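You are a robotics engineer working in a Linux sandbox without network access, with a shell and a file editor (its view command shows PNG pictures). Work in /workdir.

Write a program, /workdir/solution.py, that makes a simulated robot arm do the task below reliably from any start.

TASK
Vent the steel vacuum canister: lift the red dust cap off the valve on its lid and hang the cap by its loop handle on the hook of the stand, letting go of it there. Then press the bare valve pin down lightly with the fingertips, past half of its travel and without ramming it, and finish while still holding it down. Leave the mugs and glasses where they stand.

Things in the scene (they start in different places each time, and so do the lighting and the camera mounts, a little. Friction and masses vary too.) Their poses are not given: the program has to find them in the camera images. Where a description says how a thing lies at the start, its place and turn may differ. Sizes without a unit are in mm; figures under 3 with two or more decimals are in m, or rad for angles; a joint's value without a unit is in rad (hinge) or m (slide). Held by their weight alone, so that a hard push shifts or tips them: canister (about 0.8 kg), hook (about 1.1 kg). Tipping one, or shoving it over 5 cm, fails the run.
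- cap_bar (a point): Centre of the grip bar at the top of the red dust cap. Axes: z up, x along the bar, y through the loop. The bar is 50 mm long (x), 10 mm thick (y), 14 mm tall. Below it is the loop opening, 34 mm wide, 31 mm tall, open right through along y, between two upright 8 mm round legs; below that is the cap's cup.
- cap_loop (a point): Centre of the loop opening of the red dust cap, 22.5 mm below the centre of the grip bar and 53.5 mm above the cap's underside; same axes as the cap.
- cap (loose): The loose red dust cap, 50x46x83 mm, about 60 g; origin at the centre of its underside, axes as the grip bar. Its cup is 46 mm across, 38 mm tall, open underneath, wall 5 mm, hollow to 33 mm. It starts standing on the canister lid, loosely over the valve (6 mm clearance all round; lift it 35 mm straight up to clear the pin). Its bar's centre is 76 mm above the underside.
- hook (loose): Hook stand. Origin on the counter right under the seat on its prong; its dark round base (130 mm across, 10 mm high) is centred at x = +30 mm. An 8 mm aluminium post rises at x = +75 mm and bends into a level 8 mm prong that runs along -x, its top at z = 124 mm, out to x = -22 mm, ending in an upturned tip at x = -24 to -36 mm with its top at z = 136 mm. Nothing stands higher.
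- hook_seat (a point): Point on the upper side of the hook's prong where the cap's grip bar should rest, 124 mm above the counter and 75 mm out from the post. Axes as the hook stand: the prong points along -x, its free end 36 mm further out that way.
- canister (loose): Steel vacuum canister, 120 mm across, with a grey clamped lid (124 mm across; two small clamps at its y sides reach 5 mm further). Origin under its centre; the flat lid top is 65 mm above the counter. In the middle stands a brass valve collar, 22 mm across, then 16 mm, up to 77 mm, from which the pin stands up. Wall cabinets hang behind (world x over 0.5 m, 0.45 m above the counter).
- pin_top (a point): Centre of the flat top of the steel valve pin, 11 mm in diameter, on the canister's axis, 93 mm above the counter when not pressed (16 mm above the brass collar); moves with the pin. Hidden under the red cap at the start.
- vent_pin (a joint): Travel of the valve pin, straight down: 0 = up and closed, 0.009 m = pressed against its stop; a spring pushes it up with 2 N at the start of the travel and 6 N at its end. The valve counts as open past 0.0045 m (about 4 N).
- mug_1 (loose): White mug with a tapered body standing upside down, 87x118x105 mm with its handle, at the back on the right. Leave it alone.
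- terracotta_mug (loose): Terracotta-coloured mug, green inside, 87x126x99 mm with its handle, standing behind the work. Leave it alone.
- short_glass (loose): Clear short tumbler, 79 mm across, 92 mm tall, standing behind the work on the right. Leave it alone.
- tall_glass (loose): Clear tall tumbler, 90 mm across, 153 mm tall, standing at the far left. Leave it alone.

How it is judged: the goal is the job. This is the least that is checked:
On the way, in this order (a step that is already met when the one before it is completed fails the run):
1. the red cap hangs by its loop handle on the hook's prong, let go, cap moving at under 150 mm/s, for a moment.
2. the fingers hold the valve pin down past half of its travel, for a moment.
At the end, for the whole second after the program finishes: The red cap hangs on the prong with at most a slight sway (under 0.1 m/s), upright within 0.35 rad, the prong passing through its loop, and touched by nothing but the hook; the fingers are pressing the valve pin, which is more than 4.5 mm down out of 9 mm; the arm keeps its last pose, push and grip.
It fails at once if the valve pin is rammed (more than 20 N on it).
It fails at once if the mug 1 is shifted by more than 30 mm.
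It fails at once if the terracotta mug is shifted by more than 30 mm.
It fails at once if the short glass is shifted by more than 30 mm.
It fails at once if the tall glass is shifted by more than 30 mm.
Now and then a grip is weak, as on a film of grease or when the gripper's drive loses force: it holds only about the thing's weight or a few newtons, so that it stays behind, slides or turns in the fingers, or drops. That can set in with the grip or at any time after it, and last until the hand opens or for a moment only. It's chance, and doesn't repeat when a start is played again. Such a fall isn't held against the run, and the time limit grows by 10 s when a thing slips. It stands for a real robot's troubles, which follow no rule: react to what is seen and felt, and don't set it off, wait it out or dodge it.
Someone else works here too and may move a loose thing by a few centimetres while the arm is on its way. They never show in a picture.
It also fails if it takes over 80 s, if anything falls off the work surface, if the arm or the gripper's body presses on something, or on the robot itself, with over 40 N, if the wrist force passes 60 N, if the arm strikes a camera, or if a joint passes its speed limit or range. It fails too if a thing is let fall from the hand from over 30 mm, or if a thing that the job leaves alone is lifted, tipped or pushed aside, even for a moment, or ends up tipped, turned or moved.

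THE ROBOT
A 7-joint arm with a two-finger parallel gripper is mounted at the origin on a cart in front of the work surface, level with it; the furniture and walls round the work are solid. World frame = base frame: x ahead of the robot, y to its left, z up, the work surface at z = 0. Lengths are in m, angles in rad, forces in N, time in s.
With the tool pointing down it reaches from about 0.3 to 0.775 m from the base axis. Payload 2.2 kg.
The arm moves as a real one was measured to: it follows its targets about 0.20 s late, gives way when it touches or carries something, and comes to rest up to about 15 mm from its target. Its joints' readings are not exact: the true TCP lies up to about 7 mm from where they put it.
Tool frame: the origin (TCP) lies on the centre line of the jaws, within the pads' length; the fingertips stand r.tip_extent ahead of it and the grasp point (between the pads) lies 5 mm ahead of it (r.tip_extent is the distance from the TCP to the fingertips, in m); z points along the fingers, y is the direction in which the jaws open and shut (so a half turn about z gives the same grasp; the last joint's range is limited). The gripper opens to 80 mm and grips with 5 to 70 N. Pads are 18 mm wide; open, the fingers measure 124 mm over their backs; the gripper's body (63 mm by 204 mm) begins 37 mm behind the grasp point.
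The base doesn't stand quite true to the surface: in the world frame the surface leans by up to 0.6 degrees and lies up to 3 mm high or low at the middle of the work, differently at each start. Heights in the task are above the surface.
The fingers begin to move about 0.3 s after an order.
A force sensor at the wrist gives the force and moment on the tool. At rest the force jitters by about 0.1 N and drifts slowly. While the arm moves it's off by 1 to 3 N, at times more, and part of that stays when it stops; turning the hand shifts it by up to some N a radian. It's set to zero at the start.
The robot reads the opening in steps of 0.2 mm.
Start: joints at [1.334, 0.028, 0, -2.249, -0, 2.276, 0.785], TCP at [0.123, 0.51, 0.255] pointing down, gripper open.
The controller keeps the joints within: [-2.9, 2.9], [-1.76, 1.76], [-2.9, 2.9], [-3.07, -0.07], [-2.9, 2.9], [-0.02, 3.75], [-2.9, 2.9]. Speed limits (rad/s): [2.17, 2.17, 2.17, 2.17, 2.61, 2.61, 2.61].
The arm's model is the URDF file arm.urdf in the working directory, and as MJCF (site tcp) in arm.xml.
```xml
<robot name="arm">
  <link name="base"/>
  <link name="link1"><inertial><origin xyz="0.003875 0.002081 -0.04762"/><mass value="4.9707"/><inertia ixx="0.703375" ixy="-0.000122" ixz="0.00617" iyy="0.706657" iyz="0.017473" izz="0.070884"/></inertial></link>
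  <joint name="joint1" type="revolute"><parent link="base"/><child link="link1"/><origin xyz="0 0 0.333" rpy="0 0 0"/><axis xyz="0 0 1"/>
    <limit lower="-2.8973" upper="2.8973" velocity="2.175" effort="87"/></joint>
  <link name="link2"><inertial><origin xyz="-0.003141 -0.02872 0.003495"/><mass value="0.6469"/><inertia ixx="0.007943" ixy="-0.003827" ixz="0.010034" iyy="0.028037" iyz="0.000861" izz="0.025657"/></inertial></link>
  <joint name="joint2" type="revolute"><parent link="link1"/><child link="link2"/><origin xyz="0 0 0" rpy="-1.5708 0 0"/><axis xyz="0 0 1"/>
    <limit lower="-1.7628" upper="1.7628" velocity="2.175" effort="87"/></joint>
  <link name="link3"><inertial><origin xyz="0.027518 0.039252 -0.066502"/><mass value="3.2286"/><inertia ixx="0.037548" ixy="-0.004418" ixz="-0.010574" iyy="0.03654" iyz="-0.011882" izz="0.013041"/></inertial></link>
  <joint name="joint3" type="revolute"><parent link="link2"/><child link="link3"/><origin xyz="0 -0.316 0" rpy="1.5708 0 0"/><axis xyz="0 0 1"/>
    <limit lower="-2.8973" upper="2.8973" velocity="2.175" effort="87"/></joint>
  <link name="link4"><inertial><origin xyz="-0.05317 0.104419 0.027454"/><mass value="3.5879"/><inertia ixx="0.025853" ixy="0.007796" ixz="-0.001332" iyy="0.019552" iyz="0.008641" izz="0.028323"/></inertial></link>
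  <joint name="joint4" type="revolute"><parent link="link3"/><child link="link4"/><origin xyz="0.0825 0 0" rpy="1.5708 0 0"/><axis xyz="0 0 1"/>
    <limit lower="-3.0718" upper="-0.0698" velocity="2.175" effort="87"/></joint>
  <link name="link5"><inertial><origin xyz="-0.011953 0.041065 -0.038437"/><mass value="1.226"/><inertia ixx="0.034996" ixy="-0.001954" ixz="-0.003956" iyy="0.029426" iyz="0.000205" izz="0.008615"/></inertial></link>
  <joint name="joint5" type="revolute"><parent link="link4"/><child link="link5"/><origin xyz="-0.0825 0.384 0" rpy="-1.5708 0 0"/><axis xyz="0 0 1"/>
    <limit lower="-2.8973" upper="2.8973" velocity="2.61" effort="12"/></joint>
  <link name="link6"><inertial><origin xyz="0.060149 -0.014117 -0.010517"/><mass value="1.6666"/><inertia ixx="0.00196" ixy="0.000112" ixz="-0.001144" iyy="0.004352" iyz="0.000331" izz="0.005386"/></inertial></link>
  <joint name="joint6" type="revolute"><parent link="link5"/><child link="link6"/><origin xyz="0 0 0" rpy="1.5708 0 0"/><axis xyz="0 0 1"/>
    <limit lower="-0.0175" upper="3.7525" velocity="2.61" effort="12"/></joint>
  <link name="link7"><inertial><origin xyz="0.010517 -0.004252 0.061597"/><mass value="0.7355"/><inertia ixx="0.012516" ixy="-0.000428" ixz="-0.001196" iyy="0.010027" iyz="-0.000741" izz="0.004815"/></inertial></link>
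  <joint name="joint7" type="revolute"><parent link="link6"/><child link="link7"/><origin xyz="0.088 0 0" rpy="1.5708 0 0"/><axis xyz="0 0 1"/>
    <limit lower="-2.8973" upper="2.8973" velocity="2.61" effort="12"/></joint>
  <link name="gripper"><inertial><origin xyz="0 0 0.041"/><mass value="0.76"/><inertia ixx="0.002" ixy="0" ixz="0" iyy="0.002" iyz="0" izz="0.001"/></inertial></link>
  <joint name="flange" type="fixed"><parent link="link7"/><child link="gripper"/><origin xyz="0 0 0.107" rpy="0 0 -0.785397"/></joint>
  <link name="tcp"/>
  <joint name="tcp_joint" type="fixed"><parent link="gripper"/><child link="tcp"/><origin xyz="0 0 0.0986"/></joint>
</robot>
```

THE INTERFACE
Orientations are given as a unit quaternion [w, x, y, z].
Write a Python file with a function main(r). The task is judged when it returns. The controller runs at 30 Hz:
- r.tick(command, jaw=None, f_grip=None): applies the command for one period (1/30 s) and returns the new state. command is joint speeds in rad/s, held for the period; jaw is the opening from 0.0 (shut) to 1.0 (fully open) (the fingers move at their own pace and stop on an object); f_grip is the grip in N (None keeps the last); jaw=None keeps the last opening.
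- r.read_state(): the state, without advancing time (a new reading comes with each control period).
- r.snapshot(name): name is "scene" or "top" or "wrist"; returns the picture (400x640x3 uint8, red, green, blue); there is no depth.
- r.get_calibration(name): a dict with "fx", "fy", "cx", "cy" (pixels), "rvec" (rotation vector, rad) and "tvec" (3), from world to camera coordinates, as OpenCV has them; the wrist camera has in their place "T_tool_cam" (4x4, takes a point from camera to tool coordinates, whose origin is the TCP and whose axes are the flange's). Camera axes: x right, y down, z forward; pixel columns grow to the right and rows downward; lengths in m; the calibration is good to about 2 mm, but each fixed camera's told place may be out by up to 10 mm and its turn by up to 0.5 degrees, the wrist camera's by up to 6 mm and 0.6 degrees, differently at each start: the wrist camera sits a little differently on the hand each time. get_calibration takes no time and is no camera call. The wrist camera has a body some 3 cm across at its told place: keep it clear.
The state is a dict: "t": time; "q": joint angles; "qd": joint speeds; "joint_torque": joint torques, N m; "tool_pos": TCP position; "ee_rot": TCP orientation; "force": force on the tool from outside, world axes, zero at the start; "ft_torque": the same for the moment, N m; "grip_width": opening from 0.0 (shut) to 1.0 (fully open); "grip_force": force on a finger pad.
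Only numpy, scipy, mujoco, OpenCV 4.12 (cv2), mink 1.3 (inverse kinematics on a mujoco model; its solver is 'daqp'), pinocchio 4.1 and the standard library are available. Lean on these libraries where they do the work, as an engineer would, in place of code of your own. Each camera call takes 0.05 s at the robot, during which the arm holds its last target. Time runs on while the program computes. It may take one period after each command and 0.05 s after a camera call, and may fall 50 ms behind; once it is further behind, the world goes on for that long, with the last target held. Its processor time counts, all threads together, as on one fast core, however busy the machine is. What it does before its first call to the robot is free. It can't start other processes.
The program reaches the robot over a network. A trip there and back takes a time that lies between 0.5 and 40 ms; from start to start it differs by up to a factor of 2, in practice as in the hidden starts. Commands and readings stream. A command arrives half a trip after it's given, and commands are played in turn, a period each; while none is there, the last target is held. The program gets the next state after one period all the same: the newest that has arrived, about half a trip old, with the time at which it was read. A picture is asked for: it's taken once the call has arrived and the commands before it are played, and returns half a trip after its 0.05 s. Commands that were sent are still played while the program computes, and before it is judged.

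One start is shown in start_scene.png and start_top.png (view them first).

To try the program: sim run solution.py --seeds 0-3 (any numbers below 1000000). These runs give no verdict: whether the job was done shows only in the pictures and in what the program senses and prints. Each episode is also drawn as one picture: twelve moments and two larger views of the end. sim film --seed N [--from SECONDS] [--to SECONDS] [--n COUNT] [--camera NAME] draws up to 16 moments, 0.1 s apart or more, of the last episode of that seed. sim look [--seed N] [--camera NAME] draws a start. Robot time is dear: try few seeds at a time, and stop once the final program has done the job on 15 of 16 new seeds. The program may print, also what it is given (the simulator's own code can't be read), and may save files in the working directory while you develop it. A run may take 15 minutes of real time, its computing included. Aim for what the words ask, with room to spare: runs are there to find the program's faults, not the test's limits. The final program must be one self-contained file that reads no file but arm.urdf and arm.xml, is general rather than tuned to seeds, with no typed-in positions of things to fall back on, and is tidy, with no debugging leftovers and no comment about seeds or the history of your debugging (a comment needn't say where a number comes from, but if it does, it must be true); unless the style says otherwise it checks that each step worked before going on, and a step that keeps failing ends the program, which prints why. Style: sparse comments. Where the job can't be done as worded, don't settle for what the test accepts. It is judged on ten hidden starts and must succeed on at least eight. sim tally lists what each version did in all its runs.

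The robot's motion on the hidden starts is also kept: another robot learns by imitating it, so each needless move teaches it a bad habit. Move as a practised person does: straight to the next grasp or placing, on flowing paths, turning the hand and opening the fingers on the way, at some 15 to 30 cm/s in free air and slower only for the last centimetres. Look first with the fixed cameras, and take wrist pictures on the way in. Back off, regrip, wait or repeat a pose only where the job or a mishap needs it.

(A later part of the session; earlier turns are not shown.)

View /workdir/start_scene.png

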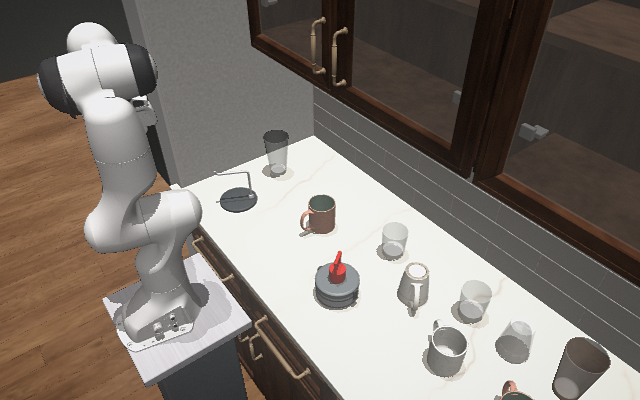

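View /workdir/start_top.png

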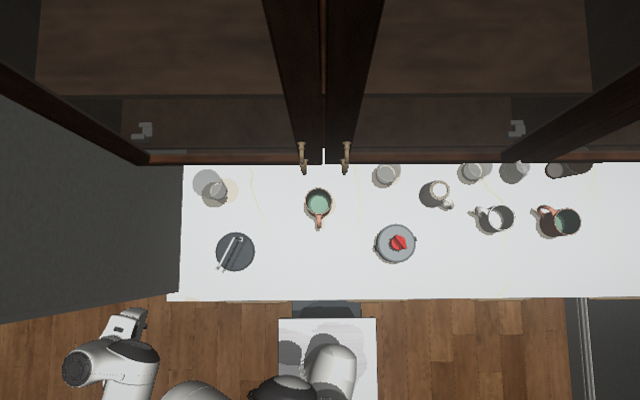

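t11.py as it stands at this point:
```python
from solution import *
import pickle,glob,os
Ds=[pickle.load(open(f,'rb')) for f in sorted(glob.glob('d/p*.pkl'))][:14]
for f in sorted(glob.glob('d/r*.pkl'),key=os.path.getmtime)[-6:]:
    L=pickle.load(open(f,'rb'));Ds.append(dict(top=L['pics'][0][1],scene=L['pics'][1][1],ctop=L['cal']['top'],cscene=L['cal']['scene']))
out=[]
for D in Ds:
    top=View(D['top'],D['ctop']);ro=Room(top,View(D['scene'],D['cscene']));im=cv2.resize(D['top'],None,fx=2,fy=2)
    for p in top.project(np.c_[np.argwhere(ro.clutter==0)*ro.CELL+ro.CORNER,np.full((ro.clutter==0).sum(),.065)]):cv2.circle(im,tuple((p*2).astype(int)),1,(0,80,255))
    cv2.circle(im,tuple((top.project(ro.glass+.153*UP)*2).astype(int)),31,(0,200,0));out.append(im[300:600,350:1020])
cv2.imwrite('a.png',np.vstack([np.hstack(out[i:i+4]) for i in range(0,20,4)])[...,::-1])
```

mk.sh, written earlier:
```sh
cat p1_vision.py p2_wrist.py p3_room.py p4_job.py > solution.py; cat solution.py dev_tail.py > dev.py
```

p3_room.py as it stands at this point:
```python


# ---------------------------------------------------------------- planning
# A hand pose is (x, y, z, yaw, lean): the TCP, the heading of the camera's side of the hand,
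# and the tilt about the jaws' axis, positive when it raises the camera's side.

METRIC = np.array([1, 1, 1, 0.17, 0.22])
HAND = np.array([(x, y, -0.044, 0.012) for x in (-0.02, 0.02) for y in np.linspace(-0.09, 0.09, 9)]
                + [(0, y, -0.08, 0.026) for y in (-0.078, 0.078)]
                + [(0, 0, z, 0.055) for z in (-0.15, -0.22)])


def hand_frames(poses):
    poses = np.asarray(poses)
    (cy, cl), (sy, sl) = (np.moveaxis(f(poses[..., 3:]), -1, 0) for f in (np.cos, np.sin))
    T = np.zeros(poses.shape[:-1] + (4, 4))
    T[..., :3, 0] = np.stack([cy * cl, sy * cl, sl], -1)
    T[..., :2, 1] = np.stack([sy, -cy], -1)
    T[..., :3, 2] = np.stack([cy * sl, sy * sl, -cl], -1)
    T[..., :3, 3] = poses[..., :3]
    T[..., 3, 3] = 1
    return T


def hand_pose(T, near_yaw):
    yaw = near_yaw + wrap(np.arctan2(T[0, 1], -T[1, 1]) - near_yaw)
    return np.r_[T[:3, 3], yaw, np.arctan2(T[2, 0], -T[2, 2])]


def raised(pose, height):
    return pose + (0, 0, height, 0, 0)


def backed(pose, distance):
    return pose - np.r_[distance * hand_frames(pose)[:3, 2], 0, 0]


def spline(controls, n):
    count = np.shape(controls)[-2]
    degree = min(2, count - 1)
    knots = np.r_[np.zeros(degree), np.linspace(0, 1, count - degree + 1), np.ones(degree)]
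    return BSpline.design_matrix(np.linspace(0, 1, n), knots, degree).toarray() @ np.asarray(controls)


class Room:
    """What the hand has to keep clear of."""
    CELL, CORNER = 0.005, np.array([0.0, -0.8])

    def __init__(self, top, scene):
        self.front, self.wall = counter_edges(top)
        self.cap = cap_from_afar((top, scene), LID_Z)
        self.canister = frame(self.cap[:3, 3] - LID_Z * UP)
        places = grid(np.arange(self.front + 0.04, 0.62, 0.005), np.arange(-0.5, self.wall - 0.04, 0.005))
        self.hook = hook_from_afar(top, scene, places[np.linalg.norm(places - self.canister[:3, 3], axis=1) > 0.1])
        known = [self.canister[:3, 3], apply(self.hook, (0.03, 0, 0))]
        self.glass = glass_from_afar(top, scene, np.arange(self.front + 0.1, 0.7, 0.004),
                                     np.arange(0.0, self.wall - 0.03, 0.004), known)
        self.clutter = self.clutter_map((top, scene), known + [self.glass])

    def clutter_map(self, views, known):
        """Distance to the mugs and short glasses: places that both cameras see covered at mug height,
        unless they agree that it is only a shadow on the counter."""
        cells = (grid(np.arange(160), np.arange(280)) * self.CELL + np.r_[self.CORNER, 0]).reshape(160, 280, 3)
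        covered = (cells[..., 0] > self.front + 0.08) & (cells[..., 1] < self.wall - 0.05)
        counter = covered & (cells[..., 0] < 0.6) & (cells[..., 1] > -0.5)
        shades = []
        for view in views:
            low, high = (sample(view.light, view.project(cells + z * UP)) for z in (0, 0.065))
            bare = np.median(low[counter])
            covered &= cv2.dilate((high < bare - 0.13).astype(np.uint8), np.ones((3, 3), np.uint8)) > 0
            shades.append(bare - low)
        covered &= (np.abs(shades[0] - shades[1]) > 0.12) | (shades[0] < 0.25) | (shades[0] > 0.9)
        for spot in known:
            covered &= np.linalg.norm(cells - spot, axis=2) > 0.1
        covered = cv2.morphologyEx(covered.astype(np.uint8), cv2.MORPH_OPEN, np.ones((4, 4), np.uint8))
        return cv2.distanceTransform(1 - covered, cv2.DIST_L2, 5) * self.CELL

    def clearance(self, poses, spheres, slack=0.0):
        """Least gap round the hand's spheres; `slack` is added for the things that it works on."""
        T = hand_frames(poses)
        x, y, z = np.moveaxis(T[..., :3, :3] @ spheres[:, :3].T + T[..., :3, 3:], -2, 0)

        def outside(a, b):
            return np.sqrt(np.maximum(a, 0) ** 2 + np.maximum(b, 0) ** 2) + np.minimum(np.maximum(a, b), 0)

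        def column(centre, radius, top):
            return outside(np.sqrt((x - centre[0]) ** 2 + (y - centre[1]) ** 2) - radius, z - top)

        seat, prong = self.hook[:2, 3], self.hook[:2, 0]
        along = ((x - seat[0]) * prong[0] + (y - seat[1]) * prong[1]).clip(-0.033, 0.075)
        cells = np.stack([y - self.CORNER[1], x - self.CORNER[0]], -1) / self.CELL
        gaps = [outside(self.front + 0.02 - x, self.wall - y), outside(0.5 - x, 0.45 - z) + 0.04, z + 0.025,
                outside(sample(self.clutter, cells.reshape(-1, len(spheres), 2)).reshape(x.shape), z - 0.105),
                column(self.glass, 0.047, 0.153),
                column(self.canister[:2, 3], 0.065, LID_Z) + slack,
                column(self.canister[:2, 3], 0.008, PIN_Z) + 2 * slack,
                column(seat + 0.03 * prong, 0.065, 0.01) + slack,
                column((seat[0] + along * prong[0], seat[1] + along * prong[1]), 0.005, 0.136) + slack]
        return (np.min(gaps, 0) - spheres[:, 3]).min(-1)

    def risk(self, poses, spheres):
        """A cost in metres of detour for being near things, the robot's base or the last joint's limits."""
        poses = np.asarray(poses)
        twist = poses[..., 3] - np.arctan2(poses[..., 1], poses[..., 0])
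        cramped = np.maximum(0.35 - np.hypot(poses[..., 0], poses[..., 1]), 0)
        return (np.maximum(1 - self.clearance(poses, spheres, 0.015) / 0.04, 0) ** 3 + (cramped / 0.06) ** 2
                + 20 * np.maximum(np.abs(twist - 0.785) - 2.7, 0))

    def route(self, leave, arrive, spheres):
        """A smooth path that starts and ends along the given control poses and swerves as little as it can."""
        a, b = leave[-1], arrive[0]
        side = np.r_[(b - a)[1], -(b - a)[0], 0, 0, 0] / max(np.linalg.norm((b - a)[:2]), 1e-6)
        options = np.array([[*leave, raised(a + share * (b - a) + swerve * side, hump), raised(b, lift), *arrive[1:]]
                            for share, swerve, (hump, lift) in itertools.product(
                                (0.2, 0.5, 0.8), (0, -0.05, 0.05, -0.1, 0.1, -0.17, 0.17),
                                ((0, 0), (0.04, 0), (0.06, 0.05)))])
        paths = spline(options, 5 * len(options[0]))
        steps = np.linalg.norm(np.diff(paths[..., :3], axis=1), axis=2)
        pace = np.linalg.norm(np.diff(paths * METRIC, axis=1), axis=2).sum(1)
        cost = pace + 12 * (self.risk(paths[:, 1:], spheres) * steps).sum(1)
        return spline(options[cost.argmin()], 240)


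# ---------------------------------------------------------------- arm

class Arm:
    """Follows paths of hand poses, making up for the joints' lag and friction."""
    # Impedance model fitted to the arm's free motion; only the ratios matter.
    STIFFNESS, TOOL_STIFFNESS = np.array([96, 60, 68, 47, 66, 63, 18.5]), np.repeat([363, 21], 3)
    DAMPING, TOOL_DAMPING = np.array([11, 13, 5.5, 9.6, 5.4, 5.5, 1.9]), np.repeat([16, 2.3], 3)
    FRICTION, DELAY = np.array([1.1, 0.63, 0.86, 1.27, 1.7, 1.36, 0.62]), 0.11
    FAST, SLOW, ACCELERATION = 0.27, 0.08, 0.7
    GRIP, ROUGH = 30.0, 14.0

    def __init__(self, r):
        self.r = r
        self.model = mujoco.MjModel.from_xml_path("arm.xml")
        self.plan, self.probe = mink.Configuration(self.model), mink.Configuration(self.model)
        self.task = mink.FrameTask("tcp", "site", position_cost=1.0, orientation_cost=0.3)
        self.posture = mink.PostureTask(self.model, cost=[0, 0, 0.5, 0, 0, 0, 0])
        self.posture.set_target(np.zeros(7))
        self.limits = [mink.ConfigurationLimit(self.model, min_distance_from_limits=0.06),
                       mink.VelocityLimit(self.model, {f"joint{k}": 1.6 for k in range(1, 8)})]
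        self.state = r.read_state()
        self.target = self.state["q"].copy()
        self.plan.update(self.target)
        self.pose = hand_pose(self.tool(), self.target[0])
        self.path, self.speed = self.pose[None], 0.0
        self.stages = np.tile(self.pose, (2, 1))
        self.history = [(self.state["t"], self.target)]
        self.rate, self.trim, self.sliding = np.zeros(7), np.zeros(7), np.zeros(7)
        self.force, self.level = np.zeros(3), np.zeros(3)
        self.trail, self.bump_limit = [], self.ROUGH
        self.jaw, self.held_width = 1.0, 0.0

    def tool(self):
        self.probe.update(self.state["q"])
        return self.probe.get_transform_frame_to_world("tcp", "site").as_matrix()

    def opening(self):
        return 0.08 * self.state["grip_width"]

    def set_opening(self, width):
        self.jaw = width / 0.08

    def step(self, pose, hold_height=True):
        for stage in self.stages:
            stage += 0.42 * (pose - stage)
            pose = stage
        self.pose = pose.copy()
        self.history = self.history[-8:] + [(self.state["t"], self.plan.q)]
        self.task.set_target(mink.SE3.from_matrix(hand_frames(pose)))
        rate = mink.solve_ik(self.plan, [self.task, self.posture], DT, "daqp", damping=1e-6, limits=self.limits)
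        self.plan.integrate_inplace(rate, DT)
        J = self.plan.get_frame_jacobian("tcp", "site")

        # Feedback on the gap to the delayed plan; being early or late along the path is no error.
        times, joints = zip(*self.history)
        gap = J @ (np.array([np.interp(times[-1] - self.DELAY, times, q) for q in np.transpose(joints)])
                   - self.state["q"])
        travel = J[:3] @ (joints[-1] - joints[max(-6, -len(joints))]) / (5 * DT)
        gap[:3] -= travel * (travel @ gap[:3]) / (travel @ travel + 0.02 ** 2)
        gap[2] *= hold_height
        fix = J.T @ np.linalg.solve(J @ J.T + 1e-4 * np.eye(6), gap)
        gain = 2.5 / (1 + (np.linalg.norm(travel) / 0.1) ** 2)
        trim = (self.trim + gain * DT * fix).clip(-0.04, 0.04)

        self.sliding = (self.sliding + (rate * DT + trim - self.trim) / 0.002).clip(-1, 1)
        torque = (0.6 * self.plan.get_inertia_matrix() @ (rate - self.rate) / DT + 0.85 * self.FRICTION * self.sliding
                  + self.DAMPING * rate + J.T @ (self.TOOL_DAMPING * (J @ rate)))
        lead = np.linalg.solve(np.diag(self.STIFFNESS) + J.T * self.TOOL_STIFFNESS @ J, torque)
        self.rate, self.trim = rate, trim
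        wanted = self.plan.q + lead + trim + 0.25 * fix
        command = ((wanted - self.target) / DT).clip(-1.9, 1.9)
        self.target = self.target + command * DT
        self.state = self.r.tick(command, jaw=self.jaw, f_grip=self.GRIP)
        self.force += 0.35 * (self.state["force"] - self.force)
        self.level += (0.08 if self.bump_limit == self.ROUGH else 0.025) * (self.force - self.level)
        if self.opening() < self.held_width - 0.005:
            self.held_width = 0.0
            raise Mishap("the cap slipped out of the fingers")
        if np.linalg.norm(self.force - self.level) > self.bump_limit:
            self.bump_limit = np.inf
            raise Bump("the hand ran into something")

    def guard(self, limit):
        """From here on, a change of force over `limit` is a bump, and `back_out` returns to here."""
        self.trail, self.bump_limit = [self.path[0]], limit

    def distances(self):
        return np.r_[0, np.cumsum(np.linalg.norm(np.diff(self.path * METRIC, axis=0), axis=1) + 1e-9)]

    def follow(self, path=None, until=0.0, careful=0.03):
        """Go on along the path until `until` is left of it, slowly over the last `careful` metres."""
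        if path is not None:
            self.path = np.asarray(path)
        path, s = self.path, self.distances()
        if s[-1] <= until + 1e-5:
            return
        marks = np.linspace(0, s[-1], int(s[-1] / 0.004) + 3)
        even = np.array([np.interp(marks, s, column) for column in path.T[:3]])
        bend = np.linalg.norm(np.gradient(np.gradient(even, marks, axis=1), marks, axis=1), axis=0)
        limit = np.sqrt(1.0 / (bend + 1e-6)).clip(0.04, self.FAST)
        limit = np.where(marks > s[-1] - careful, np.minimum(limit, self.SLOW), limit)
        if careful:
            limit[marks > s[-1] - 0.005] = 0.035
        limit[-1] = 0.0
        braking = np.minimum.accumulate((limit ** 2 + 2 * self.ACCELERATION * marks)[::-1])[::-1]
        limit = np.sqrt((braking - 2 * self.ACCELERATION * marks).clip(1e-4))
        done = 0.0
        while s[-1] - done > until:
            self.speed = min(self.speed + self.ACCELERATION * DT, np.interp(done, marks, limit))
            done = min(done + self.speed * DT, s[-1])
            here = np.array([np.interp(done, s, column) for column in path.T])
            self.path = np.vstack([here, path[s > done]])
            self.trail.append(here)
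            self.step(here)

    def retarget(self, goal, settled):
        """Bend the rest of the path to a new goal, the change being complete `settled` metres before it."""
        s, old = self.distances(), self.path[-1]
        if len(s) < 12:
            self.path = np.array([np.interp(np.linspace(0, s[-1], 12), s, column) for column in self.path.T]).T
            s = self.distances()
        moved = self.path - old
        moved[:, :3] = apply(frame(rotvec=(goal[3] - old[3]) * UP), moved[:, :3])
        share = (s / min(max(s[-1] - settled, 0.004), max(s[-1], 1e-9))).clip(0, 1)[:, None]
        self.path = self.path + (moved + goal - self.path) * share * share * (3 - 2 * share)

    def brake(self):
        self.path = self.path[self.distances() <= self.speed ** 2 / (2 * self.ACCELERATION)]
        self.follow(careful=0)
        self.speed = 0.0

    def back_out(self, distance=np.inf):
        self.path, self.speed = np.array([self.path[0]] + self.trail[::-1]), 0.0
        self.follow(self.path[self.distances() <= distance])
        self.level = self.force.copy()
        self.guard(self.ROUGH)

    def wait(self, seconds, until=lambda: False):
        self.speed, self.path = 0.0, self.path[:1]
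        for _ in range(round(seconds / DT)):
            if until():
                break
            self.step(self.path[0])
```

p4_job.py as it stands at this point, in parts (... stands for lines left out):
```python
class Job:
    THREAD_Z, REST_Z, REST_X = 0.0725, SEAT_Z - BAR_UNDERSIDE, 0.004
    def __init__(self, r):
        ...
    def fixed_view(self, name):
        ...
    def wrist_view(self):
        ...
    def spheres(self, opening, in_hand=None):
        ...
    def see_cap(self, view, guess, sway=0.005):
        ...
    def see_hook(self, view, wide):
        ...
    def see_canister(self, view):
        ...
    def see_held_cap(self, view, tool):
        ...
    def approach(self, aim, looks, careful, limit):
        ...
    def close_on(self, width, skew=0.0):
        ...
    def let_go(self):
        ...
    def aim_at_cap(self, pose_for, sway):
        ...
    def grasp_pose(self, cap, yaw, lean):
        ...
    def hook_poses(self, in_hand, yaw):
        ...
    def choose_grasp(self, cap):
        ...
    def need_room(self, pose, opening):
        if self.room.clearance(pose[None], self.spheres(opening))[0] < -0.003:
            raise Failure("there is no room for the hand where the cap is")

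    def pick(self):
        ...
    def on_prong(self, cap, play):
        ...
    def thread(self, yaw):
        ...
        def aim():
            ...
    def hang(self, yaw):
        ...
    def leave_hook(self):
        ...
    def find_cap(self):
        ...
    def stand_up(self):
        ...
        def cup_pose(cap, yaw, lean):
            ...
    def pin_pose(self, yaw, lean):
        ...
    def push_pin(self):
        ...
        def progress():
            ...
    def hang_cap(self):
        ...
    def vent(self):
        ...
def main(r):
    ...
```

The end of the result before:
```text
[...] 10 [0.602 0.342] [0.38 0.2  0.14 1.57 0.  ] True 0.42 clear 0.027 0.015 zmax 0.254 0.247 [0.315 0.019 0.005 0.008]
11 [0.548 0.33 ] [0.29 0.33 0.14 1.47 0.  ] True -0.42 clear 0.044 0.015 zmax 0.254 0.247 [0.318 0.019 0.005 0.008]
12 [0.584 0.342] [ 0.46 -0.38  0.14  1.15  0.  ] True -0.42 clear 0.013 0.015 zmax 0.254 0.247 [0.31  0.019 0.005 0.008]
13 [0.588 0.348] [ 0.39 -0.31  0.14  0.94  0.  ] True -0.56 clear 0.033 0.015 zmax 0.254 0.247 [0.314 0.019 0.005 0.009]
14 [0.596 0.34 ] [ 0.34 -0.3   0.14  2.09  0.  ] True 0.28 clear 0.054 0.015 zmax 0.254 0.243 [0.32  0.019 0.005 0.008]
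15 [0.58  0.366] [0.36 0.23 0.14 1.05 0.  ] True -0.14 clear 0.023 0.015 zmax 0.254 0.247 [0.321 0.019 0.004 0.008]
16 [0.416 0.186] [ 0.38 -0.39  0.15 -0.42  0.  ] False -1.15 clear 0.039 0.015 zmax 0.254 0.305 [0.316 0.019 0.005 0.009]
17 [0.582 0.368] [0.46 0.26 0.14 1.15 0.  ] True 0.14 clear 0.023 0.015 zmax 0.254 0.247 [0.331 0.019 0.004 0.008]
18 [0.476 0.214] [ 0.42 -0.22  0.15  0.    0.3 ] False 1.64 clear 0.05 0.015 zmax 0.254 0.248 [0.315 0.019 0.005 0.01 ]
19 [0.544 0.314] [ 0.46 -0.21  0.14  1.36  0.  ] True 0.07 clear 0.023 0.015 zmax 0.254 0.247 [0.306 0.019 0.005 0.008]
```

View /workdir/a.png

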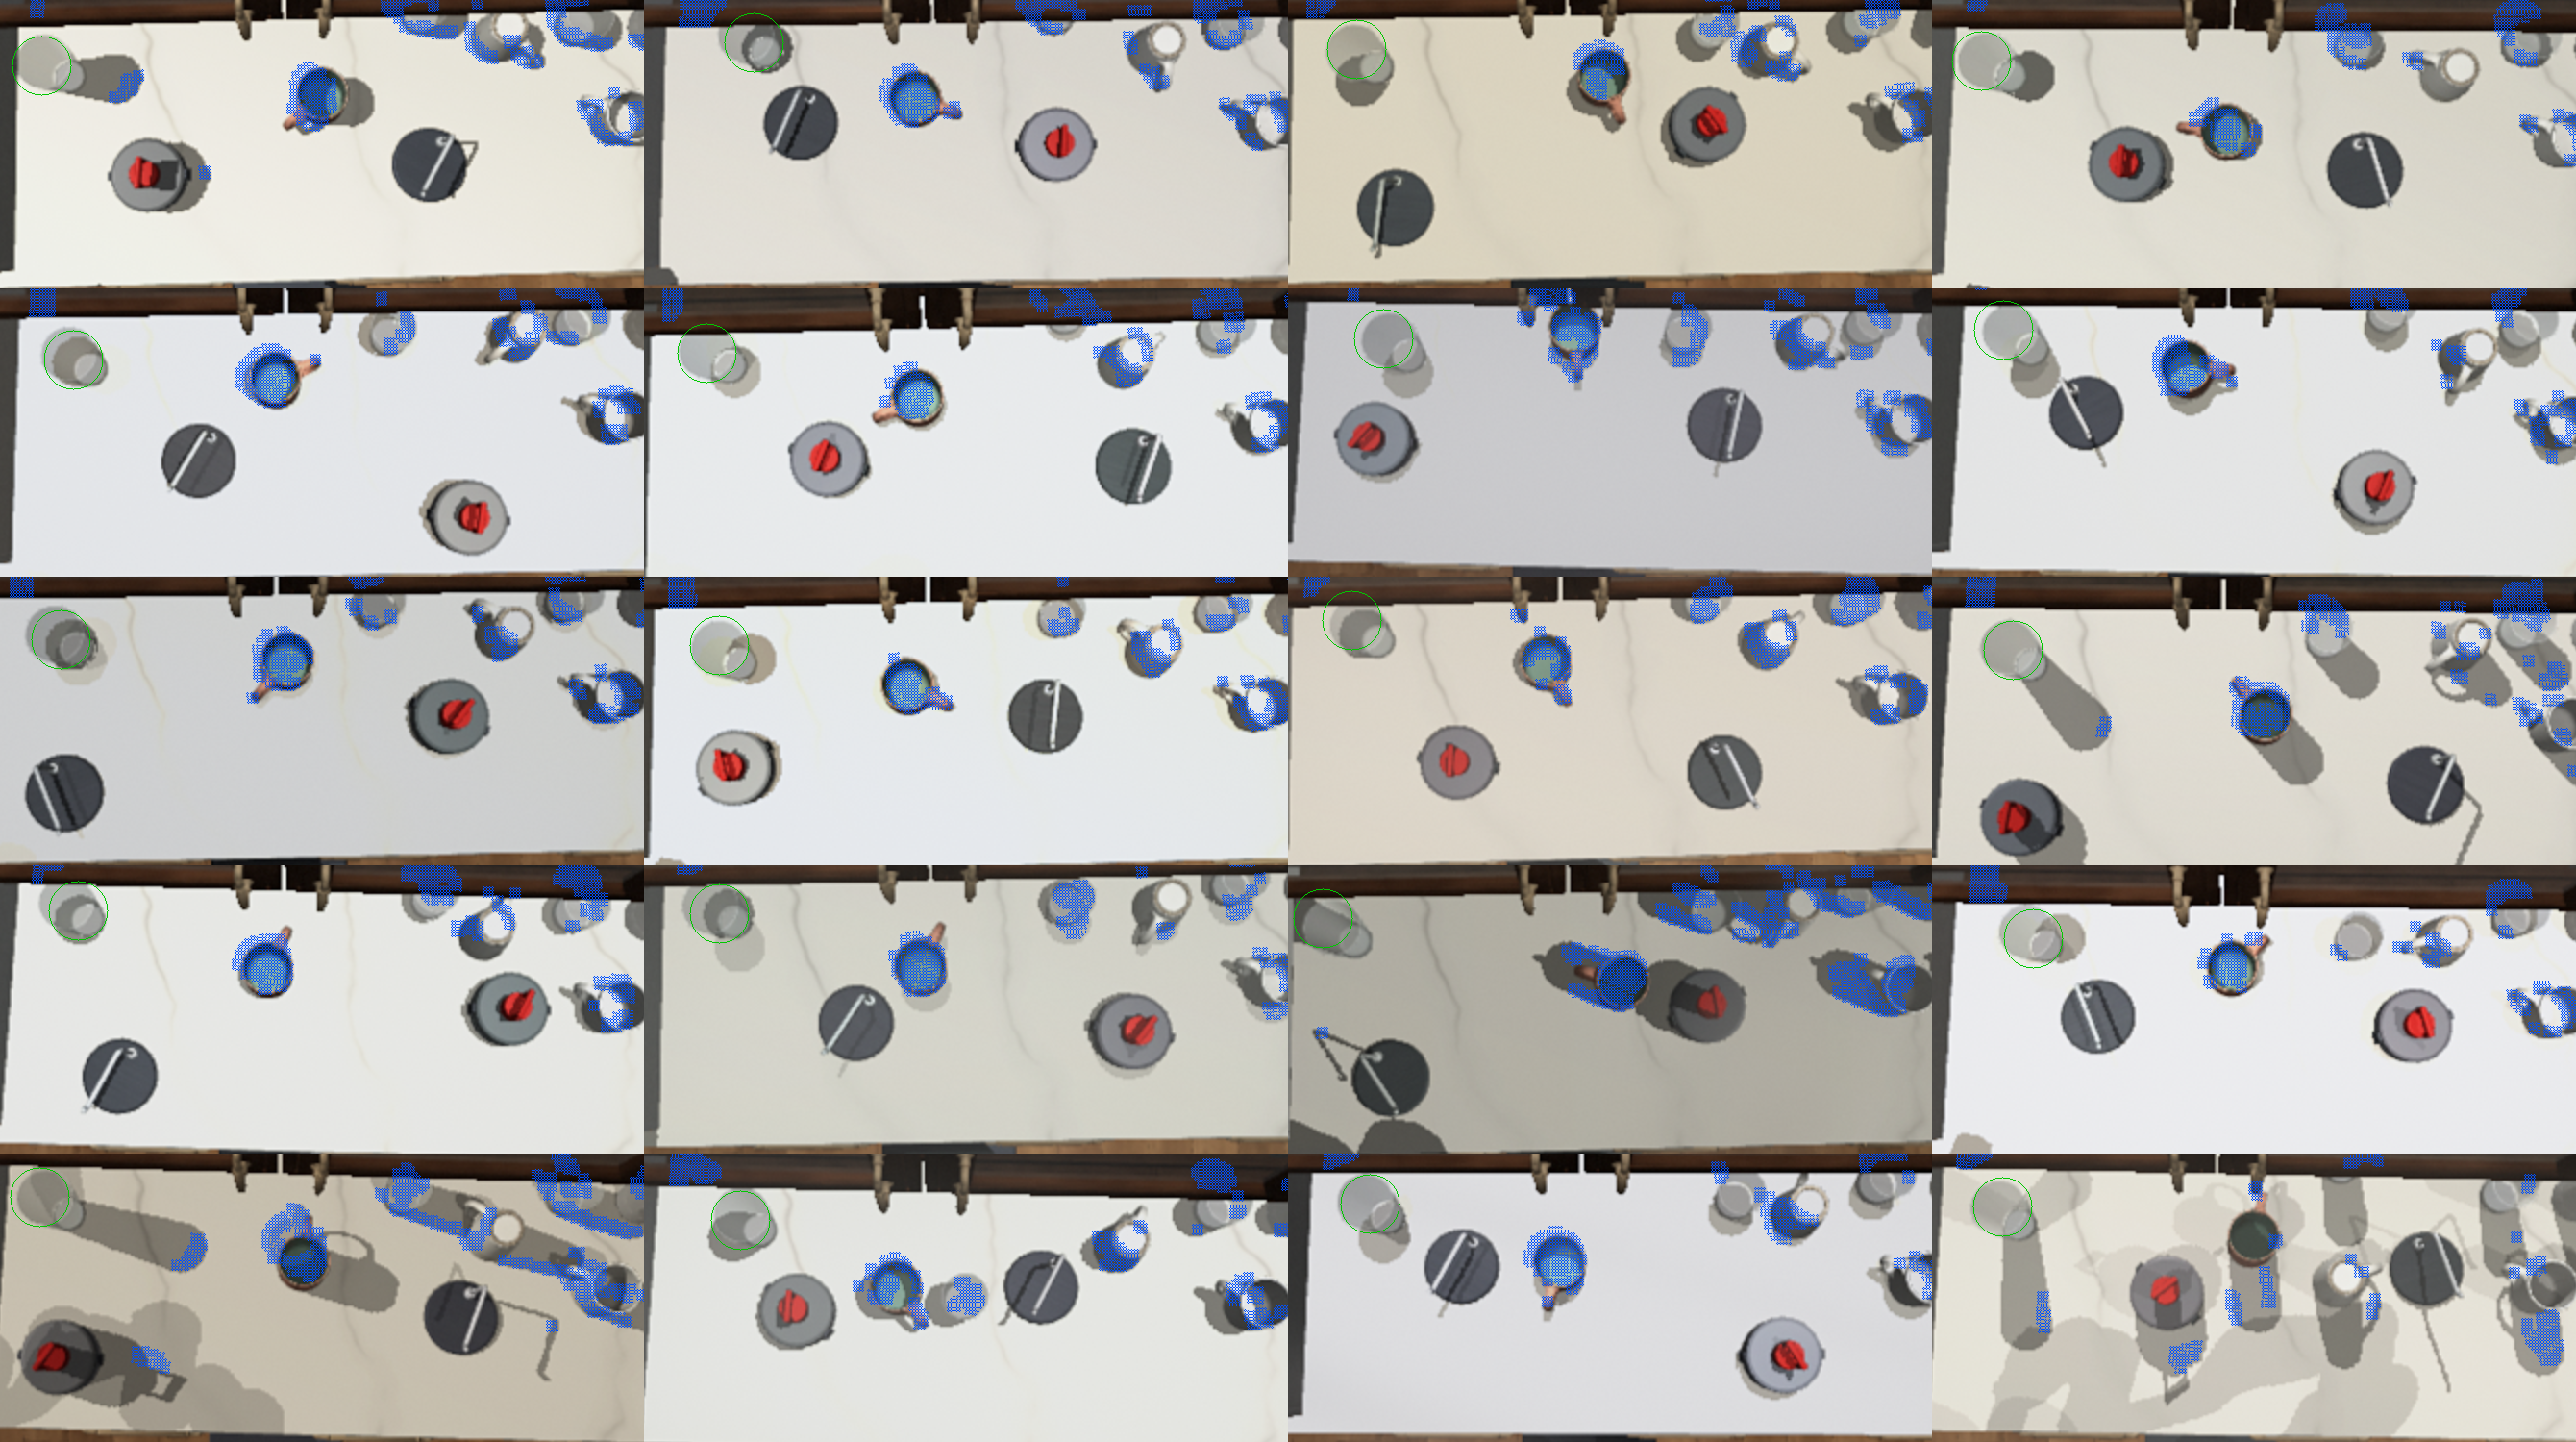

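```bash
cd /workdir; python - <<'E'
s=open('p3_room.py').read()
a=s.index("        shades = []");b=s.index("        for spot in known")
s=s[:a]+'''        for view, z in itertools.product(views, (0.04, 0.08)):
            light = sample(view.light, view.project(cells + z * UP))
            dark = light < np.median(light[counter]) - 0.13
            covered &= cv2.dilate(dark.astype(np.uint8), np.ones((3, 3), np.uint8)) > 0
'''+s[b:]
s=s.replace('''see covered at mug height,
        unless they agree that it is only a shadow on the counter."""''','''see covered at mug height.
        Long shadows can count too."""''')
s=s.replace("def clearance(self, poses, spheres, slack=0.0):","def clearance(self, poses, spheres, slack=0.0, clutter_top=0.105):").replace("z - 0.105)","z - clutter_top)")
open('p3_room.py','w').write(s)
s=open('p4_job.py').read()
s=s.replace("self.spheres(opening))[0] < -0.003","self.spheres(opening), clutter_top=0)[0] < -0.003")
open('p4_job.py','w').write(s)
E
sh mk.sh; python t11.py; sim run devh.py --seeds 22,23,24; sh mk.sh -0.3 0.1; sim run devh.py --seeds 26,27
```

View /workdir/a.png

```text
seed 22: ran (40.72 s, 0.85 s of it while the program computed)
  peaks (forces smoothed over 0.04 s; joint_speed as a share of its limit): {'wrist_N': 6.81, 'joint_speed': 0.63}
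  printed:
    forced drop at 7.4 (+2.0)
    the cap is not in the hand; looking again
    valve held open: 5.5 N, about 8.5 mm down
    tag 0.522_-0.007
seed 23: ran (10.2 s, 0.52 s of it while the program computed)
  peaks (forces smoothed over 0.04 s; joint_speed as a share of its limit): {'wrist_N': 1.97, 'joint_speed': 0.45}
  printed:
    forced drop at 4.7 (+1.1)
    the cap slipped out of the fingers; looking again
    Stopped: there is no room for the hand where the cap is
    tag 0.499_-0.039
seed 24: ran (14.51 s, 0.98 s of it while the program computed)
  peaks (forces smoothed over 0.04 s; joint_speed as a share of its limit): {'wrist_N': 1.73, 'joint_speed': 0.36}; upsets: ['hook was moved 35 mm at 7.9 s']
  printed:
    forced drop at 8.1 (+2.6)
    the cap is not in the hand; looking again
    Stopped: the cap cannot be found
    tag 0.486_0.019
seed 22 drawn, picture: /workdir/pics/film_37_22.png
seed 23 drawn, picture: /workdir/pics/film_37_23.png
seed 24 drawn, picture: /workdir/pics/film_37_24.png
3 run
seed 26: ran (20.77 s, 0.57 s of it while the program computed)
  peaks (forces smoothed over 0.04 s; joint_speed as a share of its limit): {'wrist_N': 7.51, 'joint_speed': 0.35}
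  printed:
    forced drop at 4.6 (+0.4)
    the cap slipped out of the fingers; looking again
    valve held open: 5.7 N, about 7.5 mm down
    tag 0.501_0.001
seed 27: ran (16.96 s, 0.27 s of it while the program computed)
  peaks (forces smoothed over 0.04 s; joint_speed as a share of its limit): {'wrist_N': 6.48, 'joint_speed': 0.38}; upsets: ['hook was moved 32 mm at 1.1 s']
  printed:
    forced drop at 5.4 (+0.0)
    valve held open: 5.1 N, about 8.4 mm down
    tag 0.498_-0.036
seed 26 drawn, picture: /workdir/pics/film_39_26.png
seed 27 drawn, picture: /workdir/pics/film_39_27.png
2 run
```

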